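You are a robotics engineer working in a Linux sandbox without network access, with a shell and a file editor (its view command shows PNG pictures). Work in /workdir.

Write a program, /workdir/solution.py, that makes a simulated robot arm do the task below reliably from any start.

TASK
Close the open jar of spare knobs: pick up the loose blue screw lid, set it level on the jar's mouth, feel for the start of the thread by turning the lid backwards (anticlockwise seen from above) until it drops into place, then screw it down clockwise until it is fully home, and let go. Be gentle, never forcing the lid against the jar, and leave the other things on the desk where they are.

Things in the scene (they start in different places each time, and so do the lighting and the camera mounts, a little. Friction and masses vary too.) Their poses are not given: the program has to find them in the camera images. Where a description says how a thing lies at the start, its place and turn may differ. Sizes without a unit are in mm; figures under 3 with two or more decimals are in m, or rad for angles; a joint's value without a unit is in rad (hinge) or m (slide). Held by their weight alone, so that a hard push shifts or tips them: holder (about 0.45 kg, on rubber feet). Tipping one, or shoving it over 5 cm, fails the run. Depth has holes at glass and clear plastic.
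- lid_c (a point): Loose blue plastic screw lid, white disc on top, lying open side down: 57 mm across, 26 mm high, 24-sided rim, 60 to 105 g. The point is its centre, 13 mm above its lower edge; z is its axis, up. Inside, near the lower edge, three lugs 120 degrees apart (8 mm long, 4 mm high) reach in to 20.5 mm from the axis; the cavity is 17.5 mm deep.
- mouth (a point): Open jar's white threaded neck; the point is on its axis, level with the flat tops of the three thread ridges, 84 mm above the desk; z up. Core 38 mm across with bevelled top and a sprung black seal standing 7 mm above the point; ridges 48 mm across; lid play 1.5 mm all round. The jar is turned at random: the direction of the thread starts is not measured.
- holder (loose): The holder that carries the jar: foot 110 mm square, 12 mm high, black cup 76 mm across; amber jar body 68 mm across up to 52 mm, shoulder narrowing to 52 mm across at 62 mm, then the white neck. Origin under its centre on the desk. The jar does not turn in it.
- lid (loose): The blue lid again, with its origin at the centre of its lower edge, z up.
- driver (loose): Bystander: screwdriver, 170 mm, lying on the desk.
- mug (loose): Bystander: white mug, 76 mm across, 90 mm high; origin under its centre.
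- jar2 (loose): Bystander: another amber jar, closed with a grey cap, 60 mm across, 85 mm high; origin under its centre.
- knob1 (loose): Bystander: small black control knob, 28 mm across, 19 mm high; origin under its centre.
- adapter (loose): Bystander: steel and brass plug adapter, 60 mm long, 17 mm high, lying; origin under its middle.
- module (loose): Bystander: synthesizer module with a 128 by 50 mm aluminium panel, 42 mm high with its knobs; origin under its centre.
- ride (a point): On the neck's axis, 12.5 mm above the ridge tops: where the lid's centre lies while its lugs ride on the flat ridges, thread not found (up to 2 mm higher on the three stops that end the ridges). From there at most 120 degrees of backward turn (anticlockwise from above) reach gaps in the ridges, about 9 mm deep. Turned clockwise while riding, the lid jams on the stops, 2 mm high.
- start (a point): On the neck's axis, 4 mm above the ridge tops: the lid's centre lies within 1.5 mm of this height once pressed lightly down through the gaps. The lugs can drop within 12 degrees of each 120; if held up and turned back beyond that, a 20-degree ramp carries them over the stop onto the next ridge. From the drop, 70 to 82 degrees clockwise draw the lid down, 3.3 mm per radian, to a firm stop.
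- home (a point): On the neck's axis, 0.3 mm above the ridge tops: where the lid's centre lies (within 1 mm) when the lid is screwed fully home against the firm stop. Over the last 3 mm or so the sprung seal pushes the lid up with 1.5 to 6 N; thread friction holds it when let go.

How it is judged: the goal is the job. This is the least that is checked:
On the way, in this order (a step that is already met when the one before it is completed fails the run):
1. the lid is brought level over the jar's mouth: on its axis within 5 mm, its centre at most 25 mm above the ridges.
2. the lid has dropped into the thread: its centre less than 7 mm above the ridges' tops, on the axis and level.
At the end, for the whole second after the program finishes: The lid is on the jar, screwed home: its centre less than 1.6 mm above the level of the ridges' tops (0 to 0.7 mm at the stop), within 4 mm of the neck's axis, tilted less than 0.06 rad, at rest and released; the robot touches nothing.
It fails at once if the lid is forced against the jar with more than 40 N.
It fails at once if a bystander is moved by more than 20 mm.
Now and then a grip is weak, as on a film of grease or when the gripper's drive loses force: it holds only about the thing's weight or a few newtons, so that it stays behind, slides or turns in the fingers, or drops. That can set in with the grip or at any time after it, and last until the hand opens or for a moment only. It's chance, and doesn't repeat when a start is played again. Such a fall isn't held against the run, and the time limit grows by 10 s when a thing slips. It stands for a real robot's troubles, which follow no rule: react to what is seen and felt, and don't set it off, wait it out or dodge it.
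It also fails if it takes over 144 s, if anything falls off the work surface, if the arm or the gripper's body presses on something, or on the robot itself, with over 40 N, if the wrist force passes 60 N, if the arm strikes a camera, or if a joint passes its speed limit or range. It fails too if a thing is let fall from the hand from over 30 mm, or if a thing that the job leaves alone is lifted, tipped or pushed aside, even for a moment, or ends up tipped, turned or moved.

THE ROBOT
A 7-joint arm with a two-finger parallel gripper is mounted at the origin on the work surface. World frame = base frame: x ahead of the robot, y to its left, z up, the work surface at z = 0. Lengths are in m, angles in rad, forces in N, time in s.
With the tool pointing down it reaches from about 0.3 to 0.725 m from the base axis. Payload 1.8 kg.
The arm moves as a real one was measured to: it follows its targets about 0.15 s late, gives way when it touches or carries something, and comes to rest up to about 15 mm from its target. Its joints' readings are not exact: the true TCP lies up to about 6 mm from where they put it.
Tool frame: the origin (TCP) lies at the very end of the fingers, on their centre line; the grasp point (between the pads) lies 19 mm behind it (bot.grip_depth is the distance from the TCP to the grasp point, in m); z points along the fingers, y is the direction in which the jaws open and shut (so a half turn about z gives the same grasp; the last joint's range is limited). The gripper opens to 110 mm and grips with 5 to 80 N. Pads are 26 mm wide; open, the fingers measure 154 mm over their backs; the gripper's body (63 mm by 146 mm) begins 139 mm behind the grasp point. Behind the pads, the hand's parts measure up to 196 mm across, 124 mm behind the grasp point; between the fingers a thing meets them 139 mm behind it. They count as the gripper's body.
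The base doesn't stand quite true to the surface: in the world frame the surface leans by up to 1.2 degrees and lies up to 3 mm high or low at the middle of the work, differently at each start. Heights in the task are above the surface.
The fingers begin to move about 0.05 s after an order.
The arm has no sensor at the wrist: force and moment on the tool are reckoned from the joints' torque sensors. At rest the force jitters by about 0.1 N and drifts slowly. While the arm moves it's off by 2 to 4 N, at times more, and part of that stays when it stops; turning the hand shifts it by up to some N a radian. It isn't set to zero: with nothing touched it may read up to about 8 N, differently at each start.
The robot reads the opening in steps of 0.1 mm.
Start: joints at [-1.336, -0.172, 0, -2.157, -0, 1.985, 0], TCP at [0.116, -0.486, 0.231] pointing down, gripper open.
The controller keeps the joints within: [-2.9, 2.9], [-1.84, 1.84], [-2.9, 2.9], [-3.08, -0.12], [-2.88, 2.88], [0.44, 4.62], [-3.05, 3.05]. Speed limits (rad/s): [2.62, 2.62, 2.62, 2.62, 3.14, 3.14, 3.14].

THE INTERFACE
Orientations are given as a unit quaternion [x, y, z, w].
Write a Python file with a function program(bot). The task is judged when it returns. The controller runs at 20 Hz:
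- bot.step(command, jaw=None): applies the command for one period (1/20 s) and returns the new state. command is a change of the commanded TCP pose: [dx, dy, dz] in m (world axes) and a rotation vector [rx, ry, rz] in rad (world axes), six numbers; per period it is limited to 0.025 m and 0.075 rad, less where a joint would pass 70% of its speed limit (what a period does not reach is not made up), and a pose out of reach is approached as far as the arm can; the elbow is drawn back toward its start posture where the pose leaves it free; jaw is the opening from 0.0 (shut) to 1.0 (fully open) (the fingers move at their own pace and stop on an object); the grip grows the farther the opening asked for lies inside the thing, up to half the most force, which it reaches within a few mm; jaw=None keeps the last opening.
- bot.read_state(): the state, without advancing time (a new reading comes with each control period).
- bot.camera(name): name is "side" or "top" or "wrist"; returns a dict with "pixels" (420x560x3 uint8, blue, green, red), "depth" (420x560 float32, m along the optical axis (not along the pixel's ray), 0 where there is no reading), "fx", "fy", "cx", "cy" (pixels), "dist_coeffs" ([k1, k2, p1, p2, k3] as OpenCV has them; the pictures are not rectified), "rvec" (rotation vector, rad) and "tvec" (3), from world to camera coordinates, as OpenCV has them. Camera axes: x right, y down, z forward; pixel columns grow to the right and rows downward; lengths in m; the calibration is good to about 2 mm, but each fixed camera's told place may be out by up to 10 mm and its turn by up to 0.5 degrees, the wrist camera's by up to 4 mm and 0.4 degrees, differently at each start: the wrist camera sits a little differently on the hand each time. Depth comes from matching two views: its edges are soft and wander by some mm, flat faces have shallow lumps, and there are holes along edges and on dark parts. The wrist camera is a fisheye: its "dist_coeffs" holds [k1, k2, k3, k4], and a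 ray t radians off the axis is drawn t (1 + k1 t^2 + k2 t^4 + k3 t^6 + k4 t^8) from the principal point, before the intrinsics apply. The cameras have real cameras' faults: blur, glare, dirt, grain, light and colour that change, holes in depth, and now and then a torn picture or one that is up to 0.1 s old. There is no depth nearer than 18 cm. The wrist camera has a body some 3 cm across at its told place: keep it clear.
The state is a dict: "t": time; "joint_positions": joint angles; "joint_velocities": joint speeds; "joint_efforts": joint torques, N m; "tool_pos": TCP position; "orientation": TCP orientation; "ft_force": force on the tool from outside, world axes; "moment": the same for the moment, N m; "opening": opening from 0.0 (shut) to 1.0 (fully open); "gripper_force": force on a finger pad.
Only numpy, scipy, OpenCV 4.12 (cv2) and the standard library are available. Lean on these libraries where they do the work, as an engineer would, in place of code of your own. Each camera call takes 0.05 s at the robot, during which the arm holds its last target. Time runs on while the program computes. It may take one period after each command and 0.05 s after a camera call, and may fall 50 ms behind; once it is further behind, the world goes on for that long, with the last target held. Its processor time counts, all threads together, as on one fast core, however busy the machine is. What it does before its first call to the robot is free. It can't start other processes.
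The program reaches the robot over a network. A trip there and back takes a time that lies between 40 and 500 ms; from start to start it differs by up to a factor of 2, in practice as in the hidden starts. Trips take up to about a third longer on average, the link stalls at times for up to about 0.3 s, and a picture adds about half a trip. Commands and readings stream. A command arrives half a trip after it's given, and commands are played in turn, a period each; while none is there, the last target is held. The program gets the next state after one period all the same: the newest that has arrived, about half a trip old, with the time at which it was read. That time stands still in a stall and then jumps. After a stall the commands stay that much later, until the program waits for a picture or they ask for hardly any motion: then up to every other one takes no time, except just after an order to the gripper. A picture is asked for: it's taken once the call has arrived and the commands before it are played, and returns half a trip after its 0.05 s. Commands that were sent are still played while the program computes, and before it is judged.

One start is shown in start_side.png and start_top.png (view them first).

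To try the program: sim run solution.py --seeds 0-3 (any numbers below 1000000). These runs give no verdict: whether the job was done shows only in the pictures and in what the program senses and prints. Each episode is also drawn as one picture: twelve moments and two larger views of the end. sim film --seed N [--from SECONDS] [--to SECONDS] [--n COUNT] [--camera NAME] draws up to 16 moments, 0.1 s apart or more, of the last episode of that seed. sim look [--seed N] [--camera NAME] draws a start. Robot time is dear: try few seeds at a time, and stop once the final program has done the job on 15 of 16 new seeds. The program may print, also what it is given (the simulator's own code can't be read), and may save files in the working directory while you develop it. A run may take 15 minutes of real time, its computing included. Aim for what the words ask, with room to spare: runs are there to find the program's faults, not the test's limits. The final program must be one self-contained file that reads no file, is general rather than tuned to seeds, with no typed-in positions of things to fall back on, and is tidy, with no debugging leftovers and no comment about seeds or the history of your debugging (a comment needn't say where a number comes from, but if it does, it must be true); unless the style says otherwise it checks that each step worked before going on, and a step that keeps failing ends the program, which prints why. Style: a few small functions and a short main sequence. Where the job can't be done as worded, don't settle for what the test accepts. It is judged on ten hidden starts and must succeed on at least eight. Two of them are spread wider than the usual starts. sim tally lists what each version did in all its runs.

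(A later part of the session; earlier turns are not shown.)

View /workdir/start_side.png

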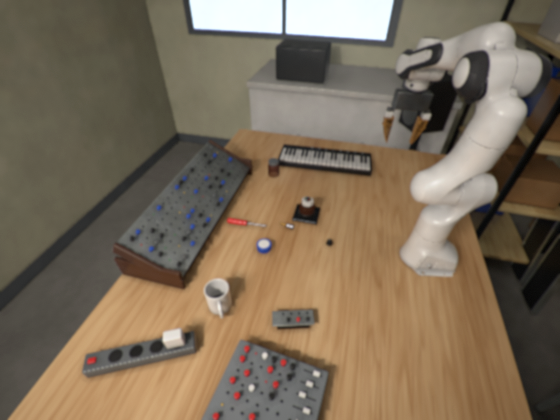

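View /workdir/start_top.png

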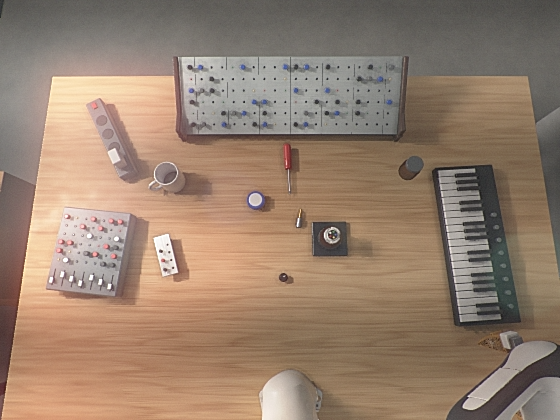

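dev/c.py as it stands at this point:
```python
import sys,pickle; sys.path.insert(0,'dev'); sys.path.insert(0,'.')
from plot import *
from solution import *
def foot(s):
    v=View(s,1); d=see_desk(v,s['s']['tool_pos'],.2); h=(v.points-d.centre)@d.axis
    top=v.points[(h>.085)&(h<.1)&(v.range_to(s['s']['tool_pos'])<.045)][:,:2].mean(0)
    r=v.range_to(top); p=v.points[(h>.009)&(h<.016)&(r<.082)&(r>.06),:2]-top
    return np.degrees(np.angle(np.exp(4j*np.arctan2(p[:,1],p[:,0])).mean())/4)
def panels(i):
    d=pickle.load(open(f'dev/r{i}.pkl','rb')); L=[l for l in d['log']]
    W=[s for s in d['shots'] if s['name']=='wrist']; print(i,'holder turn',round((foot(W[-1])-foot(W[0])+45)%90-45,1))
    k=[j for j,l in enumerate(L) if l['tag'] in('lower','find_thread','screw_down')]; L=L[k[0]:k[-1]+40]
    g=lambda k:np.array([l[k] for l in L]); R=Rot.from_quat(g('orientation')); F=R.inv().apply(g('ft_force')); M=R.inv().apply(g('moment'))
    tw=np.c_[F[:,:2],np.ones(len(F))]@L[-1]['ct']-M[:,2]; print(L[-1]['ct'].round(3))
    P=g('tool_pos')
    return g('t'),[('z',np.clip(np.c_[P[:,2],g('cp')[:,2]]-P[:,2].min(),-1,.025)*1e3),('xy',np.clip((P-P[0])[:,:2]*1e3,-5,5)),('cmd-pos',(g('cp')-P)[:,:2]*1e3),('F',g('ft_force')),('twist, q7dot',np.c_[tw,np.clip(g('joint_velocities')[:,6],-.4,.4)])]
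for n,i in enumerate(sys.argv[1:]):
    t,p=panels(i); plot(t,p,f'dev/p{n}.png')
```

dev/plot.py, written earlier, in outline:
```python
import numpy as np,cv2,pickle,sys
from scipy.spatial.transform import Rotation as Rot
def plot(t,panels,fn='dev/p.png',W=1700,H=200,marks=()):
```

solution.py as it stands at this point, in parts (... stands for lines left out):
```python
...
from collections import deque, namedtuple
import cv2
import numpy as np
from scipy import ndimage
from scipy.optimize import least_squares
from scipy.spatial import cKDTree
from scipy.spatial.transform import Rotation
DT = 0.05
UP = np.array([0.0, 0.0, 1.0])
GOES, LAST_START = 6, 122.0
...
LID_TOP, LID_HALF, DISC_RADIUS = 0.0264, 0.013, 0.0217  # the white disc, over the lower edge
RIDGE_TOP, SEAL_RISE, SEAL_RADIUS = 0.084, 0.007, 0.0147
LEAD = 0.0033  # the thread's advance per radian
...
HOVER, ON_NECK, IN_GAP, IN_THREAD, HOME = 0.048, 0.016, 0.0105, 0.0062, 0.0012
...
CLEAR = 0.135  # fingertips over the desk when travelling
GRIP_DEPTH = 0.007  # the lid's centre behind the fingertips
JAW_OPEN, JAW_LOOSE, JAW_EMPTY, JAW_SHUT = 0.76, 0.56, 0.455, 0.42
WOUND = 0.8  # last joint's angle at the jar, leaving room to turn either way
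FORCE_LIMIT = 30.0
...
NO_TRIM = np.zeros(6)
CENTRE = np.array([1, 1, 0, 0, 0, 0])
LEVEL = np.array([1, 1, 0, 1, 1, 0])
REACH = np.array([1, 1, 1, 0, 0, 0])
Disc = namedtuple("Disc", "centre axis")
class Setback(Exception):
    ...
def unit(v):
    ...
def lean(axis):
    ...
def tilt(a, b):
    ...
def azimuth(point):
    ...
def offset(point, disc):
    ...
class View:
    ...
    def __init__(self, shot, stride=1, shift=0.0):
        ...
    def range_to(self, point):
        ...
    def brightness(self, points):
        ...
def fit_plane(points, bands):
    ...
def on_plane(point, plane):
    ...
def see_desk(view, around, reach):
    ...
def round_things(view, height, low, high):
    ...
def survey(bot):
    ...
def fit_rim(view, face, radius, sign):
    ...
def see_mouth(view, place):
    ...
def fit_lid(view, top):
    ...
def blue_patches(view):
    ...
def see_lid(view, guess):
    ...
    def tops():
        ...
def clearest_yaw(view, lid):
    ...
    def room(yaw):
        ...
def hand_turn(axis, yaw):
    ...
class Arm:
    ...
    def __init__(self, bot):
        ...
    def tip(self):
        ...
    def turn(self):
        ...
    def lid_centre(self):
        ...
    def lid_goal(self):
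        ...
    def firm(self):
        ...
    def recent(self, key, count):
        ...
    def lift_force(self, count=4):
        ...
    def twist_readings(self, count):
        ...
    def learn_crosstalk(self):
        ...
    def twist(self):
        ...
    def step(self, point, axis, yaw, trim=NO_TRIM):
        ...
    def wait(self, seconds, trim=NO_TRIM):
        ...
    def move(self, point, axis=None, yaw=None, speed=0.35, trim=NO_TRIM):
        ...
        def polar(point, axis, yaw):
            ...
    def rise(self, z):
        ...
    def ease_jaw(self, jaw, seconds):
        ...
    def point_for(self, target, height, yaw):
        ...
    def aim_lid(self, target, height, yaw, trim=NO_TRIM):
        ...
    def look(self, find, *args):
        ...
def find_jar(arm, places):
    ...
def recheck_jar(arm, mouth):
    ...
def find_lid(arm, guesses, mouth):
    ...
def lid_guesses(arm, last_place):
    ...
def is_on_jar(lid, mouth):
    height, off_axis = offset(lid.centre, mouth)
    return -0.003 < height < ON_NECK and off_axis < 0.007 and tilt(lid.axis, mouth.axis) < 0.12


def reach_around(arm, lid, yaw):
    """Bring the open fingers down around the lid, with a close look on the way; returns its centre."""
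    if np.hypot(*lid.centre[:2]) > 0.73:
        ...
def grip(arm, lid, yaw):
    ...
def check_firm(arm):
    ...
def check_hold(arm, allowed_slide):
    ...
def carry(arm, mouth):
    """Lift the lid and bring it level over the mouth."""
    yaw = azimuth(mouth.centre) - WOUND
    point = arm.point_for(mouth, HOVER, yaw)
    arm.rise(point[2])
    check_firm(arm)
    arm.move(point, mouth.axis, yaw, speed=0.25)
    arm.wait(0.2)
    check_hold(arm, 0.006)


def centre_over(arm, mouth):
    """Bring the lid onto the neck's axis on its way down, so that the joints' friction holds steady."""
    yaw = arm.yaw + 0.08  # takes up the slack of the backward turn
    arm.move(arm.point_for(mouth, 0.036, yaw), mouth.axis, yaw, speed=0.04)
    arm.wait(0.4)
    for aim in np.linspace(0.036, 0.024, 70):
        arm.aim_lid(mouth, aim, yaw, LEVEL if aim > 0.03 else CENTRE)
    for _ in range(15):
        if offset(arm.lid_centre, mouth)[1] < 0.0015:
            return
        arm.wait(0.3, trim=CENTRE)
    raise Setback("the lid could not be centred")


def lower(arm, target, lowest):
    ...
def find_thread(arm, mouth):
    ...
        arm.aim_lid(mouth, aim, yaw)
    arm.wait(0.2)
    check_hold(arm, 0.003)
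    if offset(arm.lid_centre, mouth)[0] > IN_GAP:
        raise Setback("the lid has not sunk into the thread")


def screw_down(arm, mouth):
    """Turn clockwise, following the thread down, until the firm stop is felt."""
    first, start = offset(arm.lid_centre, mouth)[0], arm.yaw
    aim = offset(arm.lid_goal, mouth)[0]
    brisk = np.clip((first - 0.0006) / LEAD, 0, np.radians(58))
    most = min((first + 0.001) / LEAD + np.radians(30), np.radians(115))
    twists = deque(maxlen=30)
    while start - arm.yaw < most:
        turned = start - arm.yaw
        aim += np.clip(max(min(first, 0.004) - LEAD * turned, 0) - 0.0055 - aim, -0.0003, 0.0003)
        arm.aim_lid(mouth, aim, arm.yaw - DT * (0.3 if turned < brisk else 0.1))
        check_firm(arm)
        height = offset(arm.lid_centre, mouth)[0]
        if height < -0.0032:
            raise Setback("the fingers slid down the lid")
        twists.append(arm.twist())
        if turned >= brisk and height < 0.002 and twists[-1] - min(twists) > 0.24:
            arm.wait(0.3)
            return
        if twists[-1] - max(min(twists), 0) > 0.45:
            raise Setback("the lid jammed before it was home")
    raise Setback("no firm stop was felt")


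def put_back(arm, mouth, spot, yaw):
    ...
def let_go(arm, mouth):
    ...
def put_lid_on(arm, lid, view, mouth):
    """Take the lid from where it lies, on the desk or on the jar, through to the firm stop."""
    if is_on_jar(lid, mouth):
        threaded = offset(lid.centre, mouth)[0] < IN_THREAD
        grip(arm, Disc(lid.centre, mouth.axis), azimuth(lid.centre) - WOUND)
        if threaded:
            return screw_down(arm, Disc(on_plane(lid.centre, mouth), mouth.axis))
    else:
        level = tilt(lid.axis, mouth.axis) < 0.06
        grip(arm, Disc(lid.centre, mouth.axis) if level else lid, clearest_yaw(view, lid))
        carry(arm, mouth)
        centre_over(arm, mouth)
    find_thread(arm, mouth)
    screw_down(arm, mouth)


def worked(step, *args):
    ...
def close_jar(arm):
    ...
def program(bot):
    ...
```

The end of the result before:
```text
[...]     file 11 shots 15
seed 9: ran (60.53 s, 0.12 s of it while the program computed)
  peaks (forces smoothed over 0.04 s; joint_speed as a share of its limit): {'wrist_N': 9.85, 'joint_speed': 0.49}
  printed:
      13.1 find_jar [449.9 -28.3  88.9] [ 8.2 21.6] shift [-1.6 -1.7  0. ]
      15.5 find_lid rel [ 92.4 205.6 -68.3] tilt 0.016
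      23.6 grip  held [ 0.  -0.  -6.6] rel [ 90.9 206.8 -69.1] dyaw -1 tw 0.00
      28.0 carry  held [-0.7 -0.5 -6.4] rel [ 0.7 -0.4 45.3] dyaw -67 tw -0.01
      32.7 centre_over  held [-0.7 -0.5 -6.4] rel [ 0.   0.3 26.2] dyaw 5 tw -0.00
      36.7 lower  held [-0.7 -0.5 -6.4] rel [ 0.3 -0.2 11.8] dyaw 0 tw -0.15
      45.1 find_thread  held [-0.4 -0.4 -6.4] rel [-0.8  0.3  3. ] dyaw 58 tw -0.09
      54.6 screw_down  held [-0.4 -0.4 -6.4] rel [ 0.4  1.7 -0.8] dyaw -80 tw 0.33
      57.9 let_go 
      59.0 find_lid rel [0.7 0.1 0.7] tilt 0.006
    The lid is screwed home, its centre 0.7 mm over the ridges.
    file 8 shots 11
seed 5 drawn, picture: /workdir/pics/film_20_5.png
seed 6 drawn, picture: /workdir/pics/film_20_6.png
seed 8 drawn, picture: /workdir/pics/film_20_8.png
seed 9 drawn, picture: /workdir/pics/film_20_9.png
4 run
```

```bash
cd /workdir; python3 dev/c.py 9 10 8 11; python3 dev/plot.py dev/r11.pkl 33.8 52;cp dev/p.png dev/p0.png; python3 dev/plot.py dev/r10.pkl 30.4 41;  sim film --seed 8 --from 41 --to 52 --n 12 --camera wrist
```

View /workdir/dev/p0.png

View /workdir/dev/p.png

View /workdir/pics/part_2_8.png

```text
9 holder turn -6.9
[ 0.169 -0.118  0.012]
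10 holder turn -1.0
[-0.135 -0.105  0.039]
8 holder turn -3.5
[ 0.063 -0.071 -0.004]
11 holder turn -1.6
[ 0.05  -0.069  0.004]
picture: /workdir/pics/part_2_8.png
```

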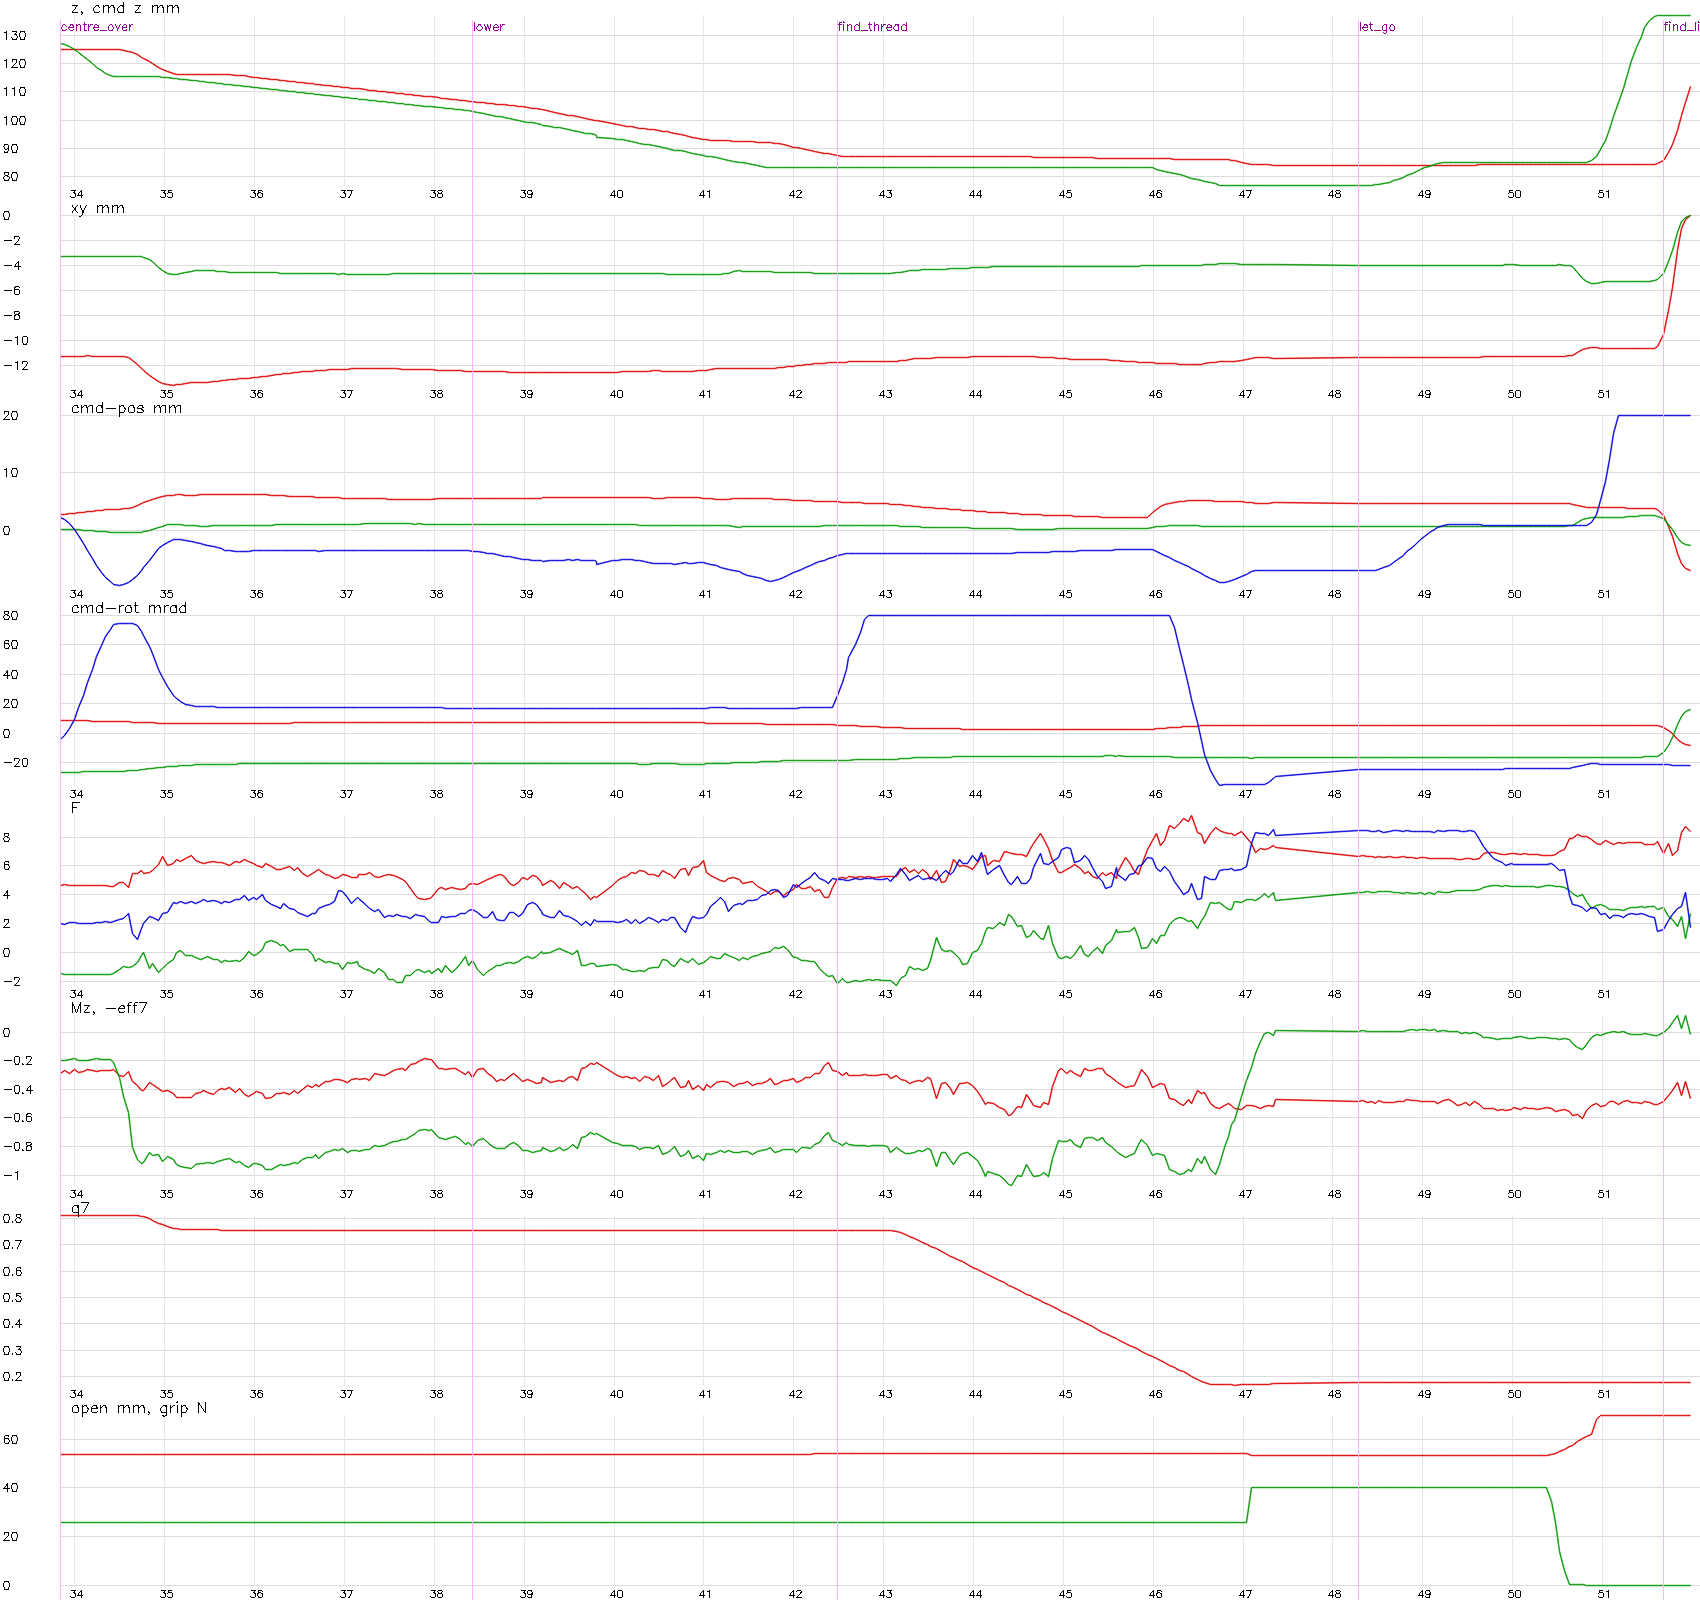

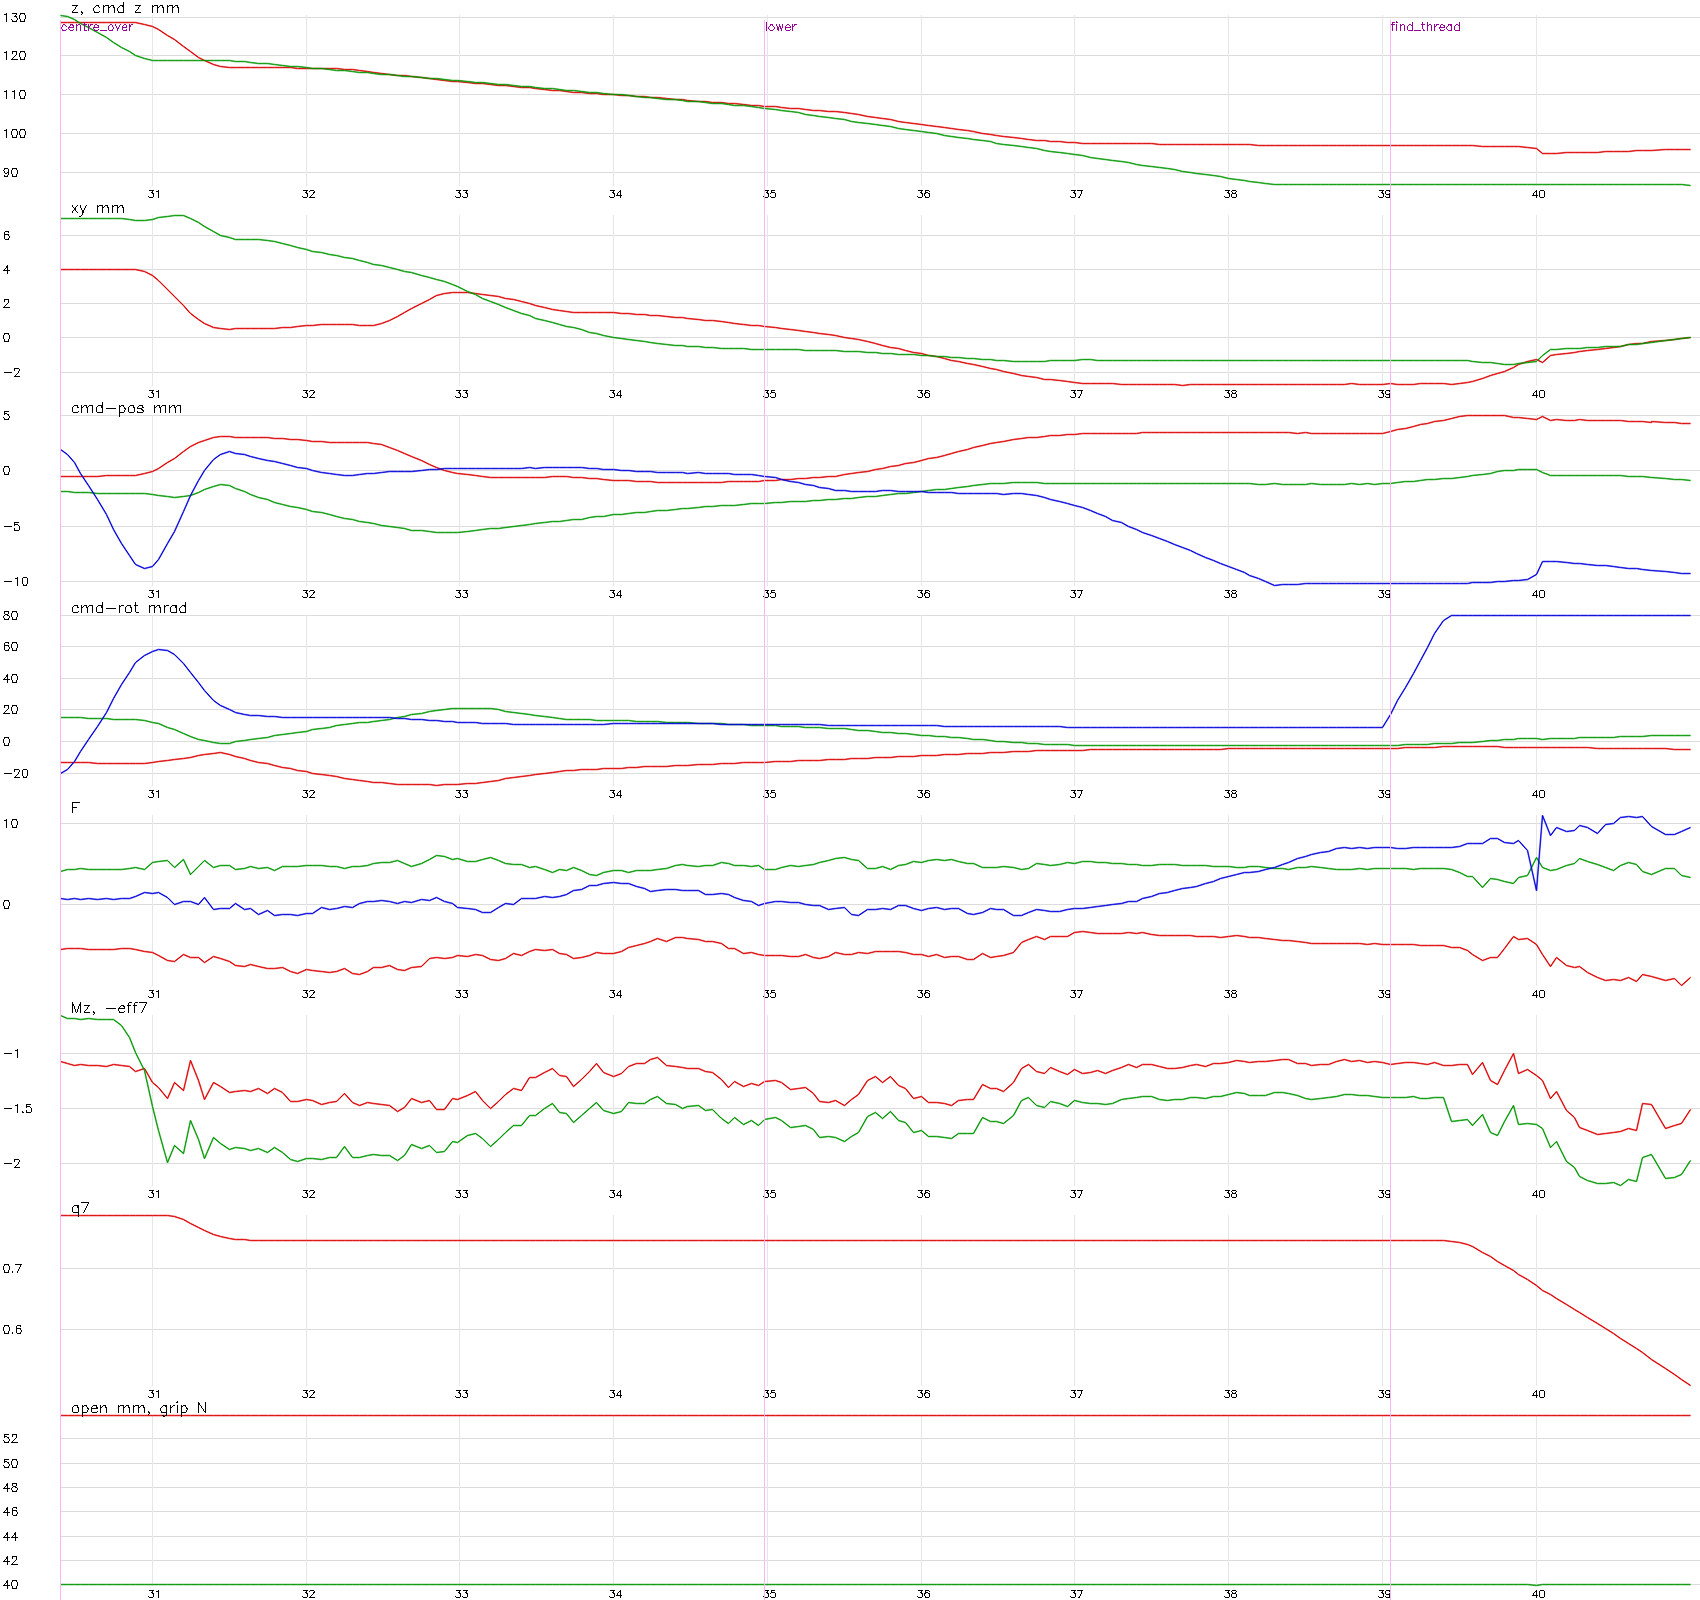

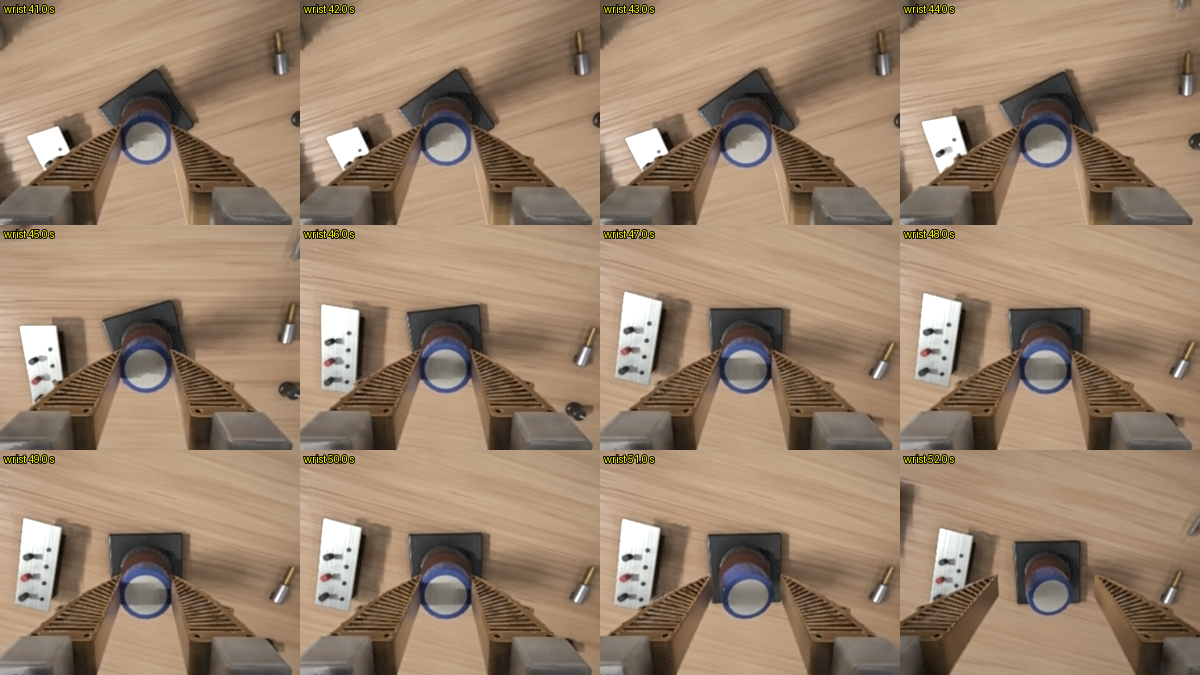

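```bash
cd /workdir; python3 - <<'E'
s=open('solution.py').read()
def rep(a,b):
    global s
    assert s.count(a)==1,(s.count(a),a); s=s.replace(a,b)
rep('''    """Lift the lid and bring it level over the mouth."""
''','''    """Lift the lid and bring it over the mouth.

    The hand leans out a little, so that levelling turns the wrist the same way as the descent does.
    """
''')
rep("arm.move(point, mouth.axis, yaw, speed=0.25)","arm.move(point, unit(mouth.axis + 0.04 * unit(point * [1, 1, 0])), yaw, speed=0.25)")
rep('"""Bring the lid onto the neck\'s axis on its way down, so that the joints\' friction holds steady."""','"""Bring the lid level and onto the neck\'s axis without stopping, so that joint friction holds steady."""')
rep("off_axis < 0.007 and","off_axis < 0.025 and")
rep('''        threaded = offset(lid.centre, mouth)[0] < IN_THREAD
        grip(arm, Disc(lid.centre, mouth.axis), azimuth(lid.centre) - WOUND)
        if threaded:
            return screw_down(arm, Disc(on_plane(lid.centre, mouth), mouth.axis))
''','''        height, off_axis = offset(lid.centre, mouth)
        if height < IN_THREAD or off_axis > 0.004:  # the lid shows where the neck now stands
            mouth = Disc(on_plane(lid.centre, mouth), mouth.axis)
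        grip(arm, Disc(lid.centre, mouth.axis), azimuth(lid.centre) - WOUND)
        if height < IN_THREAD:
            return screw_down(arm, mouth)
''')
open('solution.py','w').write(s)
E
cat > dev/fa.txt <<'E'
def _fault(a,jaw):
    if _D['tag']=='carry' and not _D.get('done'):
        _D['n']=_D.get('n',0)+1
        if _D['n']>45: 
            if _D['n']>55: _D['done']=1
            return .525
    return jaw
E
cat > dev/fb.txt <<'E'
_ch=check_hold
def check_hold(arm,s):
    if not _D.get('c'): _D['c']=1; raise Setback('INJECTED')
    _ch(arm,s)
_cf=check_firm
def check_firm(arm):
    if _D['tag']=='screw_down' and not _D.get('s'):
        _D['n']=_D.get('n',0)+1
        if _D['n']>45: _D['s']=1; raise Setback('INJECTED screw')
    _cf(arm)
E
cat solution.py dev/wrap.txt dev/fa.txt > dev/runa.py; cat solution.py dev/wrap.txt dev/fb.txt > dev/runb.py; sim run dev/runa.py --seeds 10,11;  sim run dev/runb.py --seeds 6
```

```text
seed 10: ran (79.08 s, 0.15 s of it while the program computed)
  peaks (forces smoothed over 0.04 s; joint_speed as a share of its limit): {'wrist_N': 10.12, 'joint_speed': 0.34}
  printed:
      14.0 find_jar [570.6 122.7  86. ] [3.2 4.4] shift [1.3 3.  0. ]
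      17.6 find_lid rel [  19.9 -373.2  -75.9] tilt 0.009
    The grip is weak: opening to grip again.
      28.0 grip  held [ 0.1 -0.  -6.7] rel [  19.5 -371.2  -76.3] dyaw -2 tw -0.01
    Setback: the lid slipped out of the fingers.
      32.2 let_go 
      33.4 find_lid rel [  55.  -284.9  -72.6] tilt 0.008
      42.3 grip  held [ 0.4  0.  -6.8] rel [  51.9 -284.2  -75.5] dyaw 17 tw -0.01
      47.1 carry  held [-0.   0.  -6.8] rel [10.4  7.9 43. ] dyaw -19 tw -0.01
      51.8 centre_over  held [-0.   0.  -6.8] rel [-1.2 -0.8 23.2] dyaw 5 tw -0.01
      55.8 lower  held [-0.   0.  -6.8] rel [-0.2 -0.  11.6] dyaw 0 tw 0.12
      64.4 find_thread  held [ 0.2 -0.1 -6.8] rel [-1.4 -0.2  3.3] dyaw 61 tw 0.07
      73.1 screw_down  held [ 0.2 -0.1 -6.8] rel [-0.7  0.8 -0.3] dyaw -80 tw 1.05
      76.5 let_go 
      77.5 find_lid rel [-0.1  0.1  0.5] tilt 0.003
    The lid is screwed home, its centre 0.5 mm over the ridges.
    file 13 shots 13
seed 11: ran (76.61 s, 0.12 s of it while the program computed)
  peaks (forces smoothed over 0.04 s; joint_speed as a share of its limit): {'wrist_N': 10.23, 'joint_speed': 0.39}
  printed:
      14.2 find_jar [598.9 158.4  81.3] [-19.1  17.9] shift [ 2.3 -1.6  0. ]
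      17.4 find_lid rel [-125.9 -192.2  -71.9] tilt 0.019
      25.6 grip  held [-0.1 -0.  -6.5] rel [-126.3 -188.4  -72.3] dyaw -17 tw -0.00
    Setback: the lid slipped out of the fingers.
      29.9 let_go 
      30.9 find_lid rel [ -49.7 -102.1  -70.4] tilt 0.007
      33.1 recheck_jar 
      41.8 grip  held [-0.2 -0.  -7.1] rel [ -51.2 -100.   -72. ] dyaw 36 tw 0.00
      46.5 carry  held [ 0.1 -0.3 -7. ] rel [ 6.8  0.6 44.7] dyaw -82 tw -0.01
      51.1 centre_over  held [ 0.1 -0.3 -7. ] rel [-1.3 -0.2 24.5] dyaw 5 tw 0.01
      55.2 lower  held [ 0.1 -0.3 -7. ] rel [ 0.3  0.5 12.1] dyaw 0 tw 0.06
      62.4 find_thread  held [ 0.3 -0.6 -7.1] rel [-1.3  0.6  3.5] dyaw 47 tw 0.00
      70.7 screw_down  held [ 0.3 -0.6 -7.1] rel [-0.6  2.2 -0.3] dyaw -80 tw 0.39
      74.0 let_go 
      75.1 find_lid rel [-0.2  1.2  0.9] tilt 0.006
    The lid is screwed home, its centre 0.9 mm over the ridges.
    file 12 shots 14
seed 10 drawn, picture: /workdir/pics/film_22_10.png
seed 11 drawn, picture: /workdir/pics/film_22_11.png
2 run
seed 6: ran (101.72 s, 0.16 s of it while the program computed)
  peaks (forces smoothed over 0.04 s; joint_speed as a share of its limit): {'wrist_N': 8.23, 'joint_speed': 0.34}
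  printed:
      14.0 find_jar [619.8 230.7  90.6] [1.3 7. ] shift [-0.4 -0.8  0. ]
      17.4 find_lid rel [ -82.4 -301.   -73.4] tilt 0.013
      25.5 grip  held [-0.   0.  -6.7] rel [ -82.8 -298.1  -73.8] dyaw 13 tw 0.03
    Setback: INJECTED.
      39.6 lower  held [-0.   0.  -6.7] rel [ -82.1 -300.6  -73.7] dyaw 0 tw 0.02
      39.6 put_back  held [-0.   0.  -6.7] rel [ -82.1 -300.6  -73.7] dyaw 33 tw 0.02
      43.3 let_go 
      44.3 find_lid rel [ -82.  -303.8  -73.6] tilt 0.014
      52.8 grip  held [ 0.1  0.  -6.9] rel [ -81.6 -300.2  -73.8] dyaw -30 tw -0.00
      57.7 carry  held [-0.9 -0.4 -6.9] rel [ 4.7  3.2 44.3] dyaw -3 tw -0.03
      62.3 centre_over  held [-0.9 -0.4 -6.9] rel [-0.6 -0.1 21.2] dyaw 5 tw -0.02
      66.1 lower  held [-0.9 -0.4 -6.9] rel [-2.4 -0.9 12.9] dyaw 0 tw 0.09
      77.1 find_thread  held [ 0.1 -0.  -7. ] rel [-0.2  0.8  3.5] dyaw 83 tw 0.15
    Setback: INJECTED screw.
      82.8 let_go 
      83.8 find_lid rel [-0.1 -0.3  2.5] tilt 0.011
      91.9 grip  held [-0.4  0.  -8. ] rel [-0.   1.3  2.5] dyaw -48 tw -0.01
      95.8 screw_down  held [-0.4  0.  -8. ] rel [-0.8  0.6 -0.4] dyaw -42 tw 0.59
      99.2 let_go 
      100.2 find_lid rel [-0.7  0.2  0.6] tilt 0.006
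    The lid is screwed home, its centre 0.6 mm over the ridges.
    file 14 shots 15
seed 6 drawn, picture: /workdir/pics/film_23_6.png
1 run
```

```bash
cd /workdir; python3 - <<'E'
import sys,pickle; sys.path.insert(0,'dev')
from plot import *
np.set_printoptions(precision=1,suppress=True,linewidth=200)
for i in (14,13):
  L=[l for l in pickle.load(open(f'dev/r{i}.pkl','rb'))['log']]
  k=[j for j,l in enumerate(L) if l['tag']=='centre_over']
  for l in L[k[0]:k[-1]+70:10]:
    az=np.arctan2(l['gp'][1],l['gp'][0]); Z=Rot.from_euler('z',-az)
    print(l['tag'],Z.apply(l['tool_pos']-l['gp'])*1e3,Z.apply(l['cp']-l['gp'])*1e3,Z.apply((Rot.from_quat(l['cq'])*Rot.from_quat(l['orientation']).inv()).as_rotvec())*1e3,Z.apply(Rot.from_quat(l['orientation']).apply([0,0,-1]))[:2]*1e3,l['joint_positions'][[1,3,5]]*1e3)
E
```

```text
centre_over [ 5.9  0.3 -3.5] [ 4.5 -0.6 -1.3] [ -4.7  17.9 -18.5] [ 4.5 10.1] [  421.6 -1649.1  2063.9]
centre_over [5.5 1.  7. ] [ 4.5 -0.6 -1.3] [ -3.9 -16.4  52.2] [ 4.5 10.9] [  421.6 -1649.   2063.9]
centre_over [ 1.1  0.4 -2.5] [ 4.5 -0.6 -1.3] [ -1.6 -27.2  25.6] [10.7 13.1] [  424.3 -1672.1  2083.6]
centre_over [ 2.2 -0.6 -2.7] [ 3.7 -0.5 -1.3] [  7.2 -23.9  14. ] [ 5.9 17.8] [  424.3 -1676.9  2093.5]
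centre_over [ 2.  -2.6 -2.3] [ 2.6  0.2 -1.3] [ 18.  -24.2  11.7] [ 5.2 21.7] [  424.3 -1680.5  2098. ]
centre_over [ 1.5 -2.9 -2.9] [ 1.7  1.8 -1.3] [ 23.8 -24.3  10. ] [ 4.7 19.6] [  424.3 -1686.5  2104.9]
centre_over [ 0.9 -1.3 -3.2] [ 1.   2.9 -1.3] [ 19.3 -24.4   9.6] [ 4.4 11.6] [  424.3 -1692.   2111. ]
centre_over [ 0.4 -0.1 -3.3] [ 0.7  3.3 -1.3] [ 15.8 -24.2   9.4] [4.3 8.1] [  424.3 -1696.8  2116.2]
centre_over [-0.1  0.2 -3.1] [ 0.6  3.3 -1.3] [ 15.9 -24.1   9.4] [4.1 8.2] [  424.3 -1701.1  2120.7]
centre_over [-0.5  0.1 -2.8] [ 0.8  3.2 -1.3] [ 15.9 -23.9   9.4] [3.9 8.3] [  424.3 -1704.9  2124.8]
lower [-0.9  0.  -1.3] [ 1.1  3.2 -1.3] [ 16.  -23.5   9.4] [3.6 8.3] [  424.3 -1708.4  2128.7]
lower [-1.5 -0.  -0.4] [ 1.7  3.2 -1.3] [ 16.  -23.    9.4] [3.1 8.3] [  424.3 -1714.2  2135.1]
lower [-2.  -0.1  0.7] [ 2.5  3.2 -1.3] [ 16.  -22.3   9.4] [2.4 8.3] [  424.3 -1719.8  2141.4]
lower [-2.4 -0.1  1.8] [ 2.5  3.2 -1.3] [ 16.  -21.5   9.4] [1.5 8.4] [  424.3 -1724.9  2147.3]
lower [-2.5 -0.1  4.2] [ 2.5  3.2 -1.3] [ 16.  -21.1   9.1] [1.1 8.3] [  424.3 -1726.7  2149.5]
lower [-2.5 -0.   6.9] [ 2.5  3.2 -1.3] [ 15.9 -20.8   8.6] [0.9 8.3] [  424.3 -1727.6  2150.7]
lower [-2.6  0.   7.2] [ 2.5  3.2 -1.3] [ 15.8 -20.6   8.2] [0.7 8.2] [  424.3 -1728.4  2151.8]
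centre_over [12.   5.4 -5. ] [ 4.8  4.5 -1. ] [ -5.3   5.4 -20.9] [ 18.6 -24. ] [  227.2 -1949.5  2157.1]
centre_over [11.6  5.5  5.4] [ 4.8  4.5 -1. ] [ -4.4 -31.7  48.7] [ 19.  -23.7] [  227.1 -1949.9  2157.1]
centre_over [ 3.3  5.7 -3.7] [ 4.8  4.5 -1. ] [ -2.1 -35.1  27.7] [ 18.6 -21.3] [  216.2 -1994.1  2191. ]
centre_over [ 3.3  5.  -2.6] [ 3.4  2.1 -1. ] [-10.  -30.2  14. ] [ 10.3 -18.5] [  209.2 -2006.3  2204.6]
centre_over [ 2.   4.5 -2.6] [ 1.9 -0.3 -1. ] [-17.8 -30.   14. ] [  7.6 -15.9] [  205.2 -2017.4  2214.7]
centre_over [ 0.4  2.7 -2.6] [ 1.3 -2.2 -1. ] [-19.1 -28.3  10.2] [ 4.9 -8.7] [  200.7 -2029.   2224.6]
centre_over [-0.3  0.7 -2.6] [ 1.3 -3.  -1. ] [-13.9 -27.    5. ] [ 3.5 -0.5] [  199.7 -2035.5  2231.6]
centre_over [-0.7 -0.3 -2.2] [ 1.5 -3.1 -1. ] [-10.5 -26.3   3.6] [2.8 2.8] [  199.7 -2039.3  2236.1]
centre_over [-1.  -0.6 -1.6] [ 2.  -2.9 -1. ] [ -9.6 -25.6   3.7] [2.1 3.7] [  199.7 -2042.6  2240.2]
centre_over [-1.2 -0.5 -0.8] [ 2.5 -2.6 -1. ] [ -9.  -24.8   3.4] [1.2 4.4] [  199.7 -2045.7  2244. ]
lower [-1.4 -0.4  1.1] [ 3.2 -2.4 -1. ] [ -8.4 -23.9   2.9] [0.3 4.9] [  199.7 -2048.5  2247.9]
lower [-1.9 -0.3  2.5] [ 4.  -2.2 -1. ] [ -7.9 -22.7   2.5] [-0.9  5.4] [  199.7 -2053.4  2253.9]
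lower [-1.5 -0.2  2.8] [ 4.9 -2.1 -1. ] [ -7.6 -21.9   2.3] [-1.6  5.7] [  203.6 -2055.7  2260.9]
lower [-0.7 -0.1  2.7] [ 5.4 -2.1 -1. ] [ -7.4 -21.7   2.1] [-1.9  5.9] [  210.  -2055.7  2267.5]
lower [-0.2  0.1  3. ] [ 5.4 -2.1 -1. ] [ -7.3 -21.9   1.7] [-1.7  6. ] [  215.5 -2055.7  2272.7]
lower [-0.1  0.1  5.7] [ 5.4 -2.1 -1. ] [ -7.1 -21.5   1.6] [-2.   6.3] [  215.6 -2056.3  2273.8]
lower [-0.1  0.1  7.9] [ 5.4 -2.1 -1. ] [ -6.9 -21.1   1.5] [-2.5  6.5] [  215.6 -2057.   2275.1]
```

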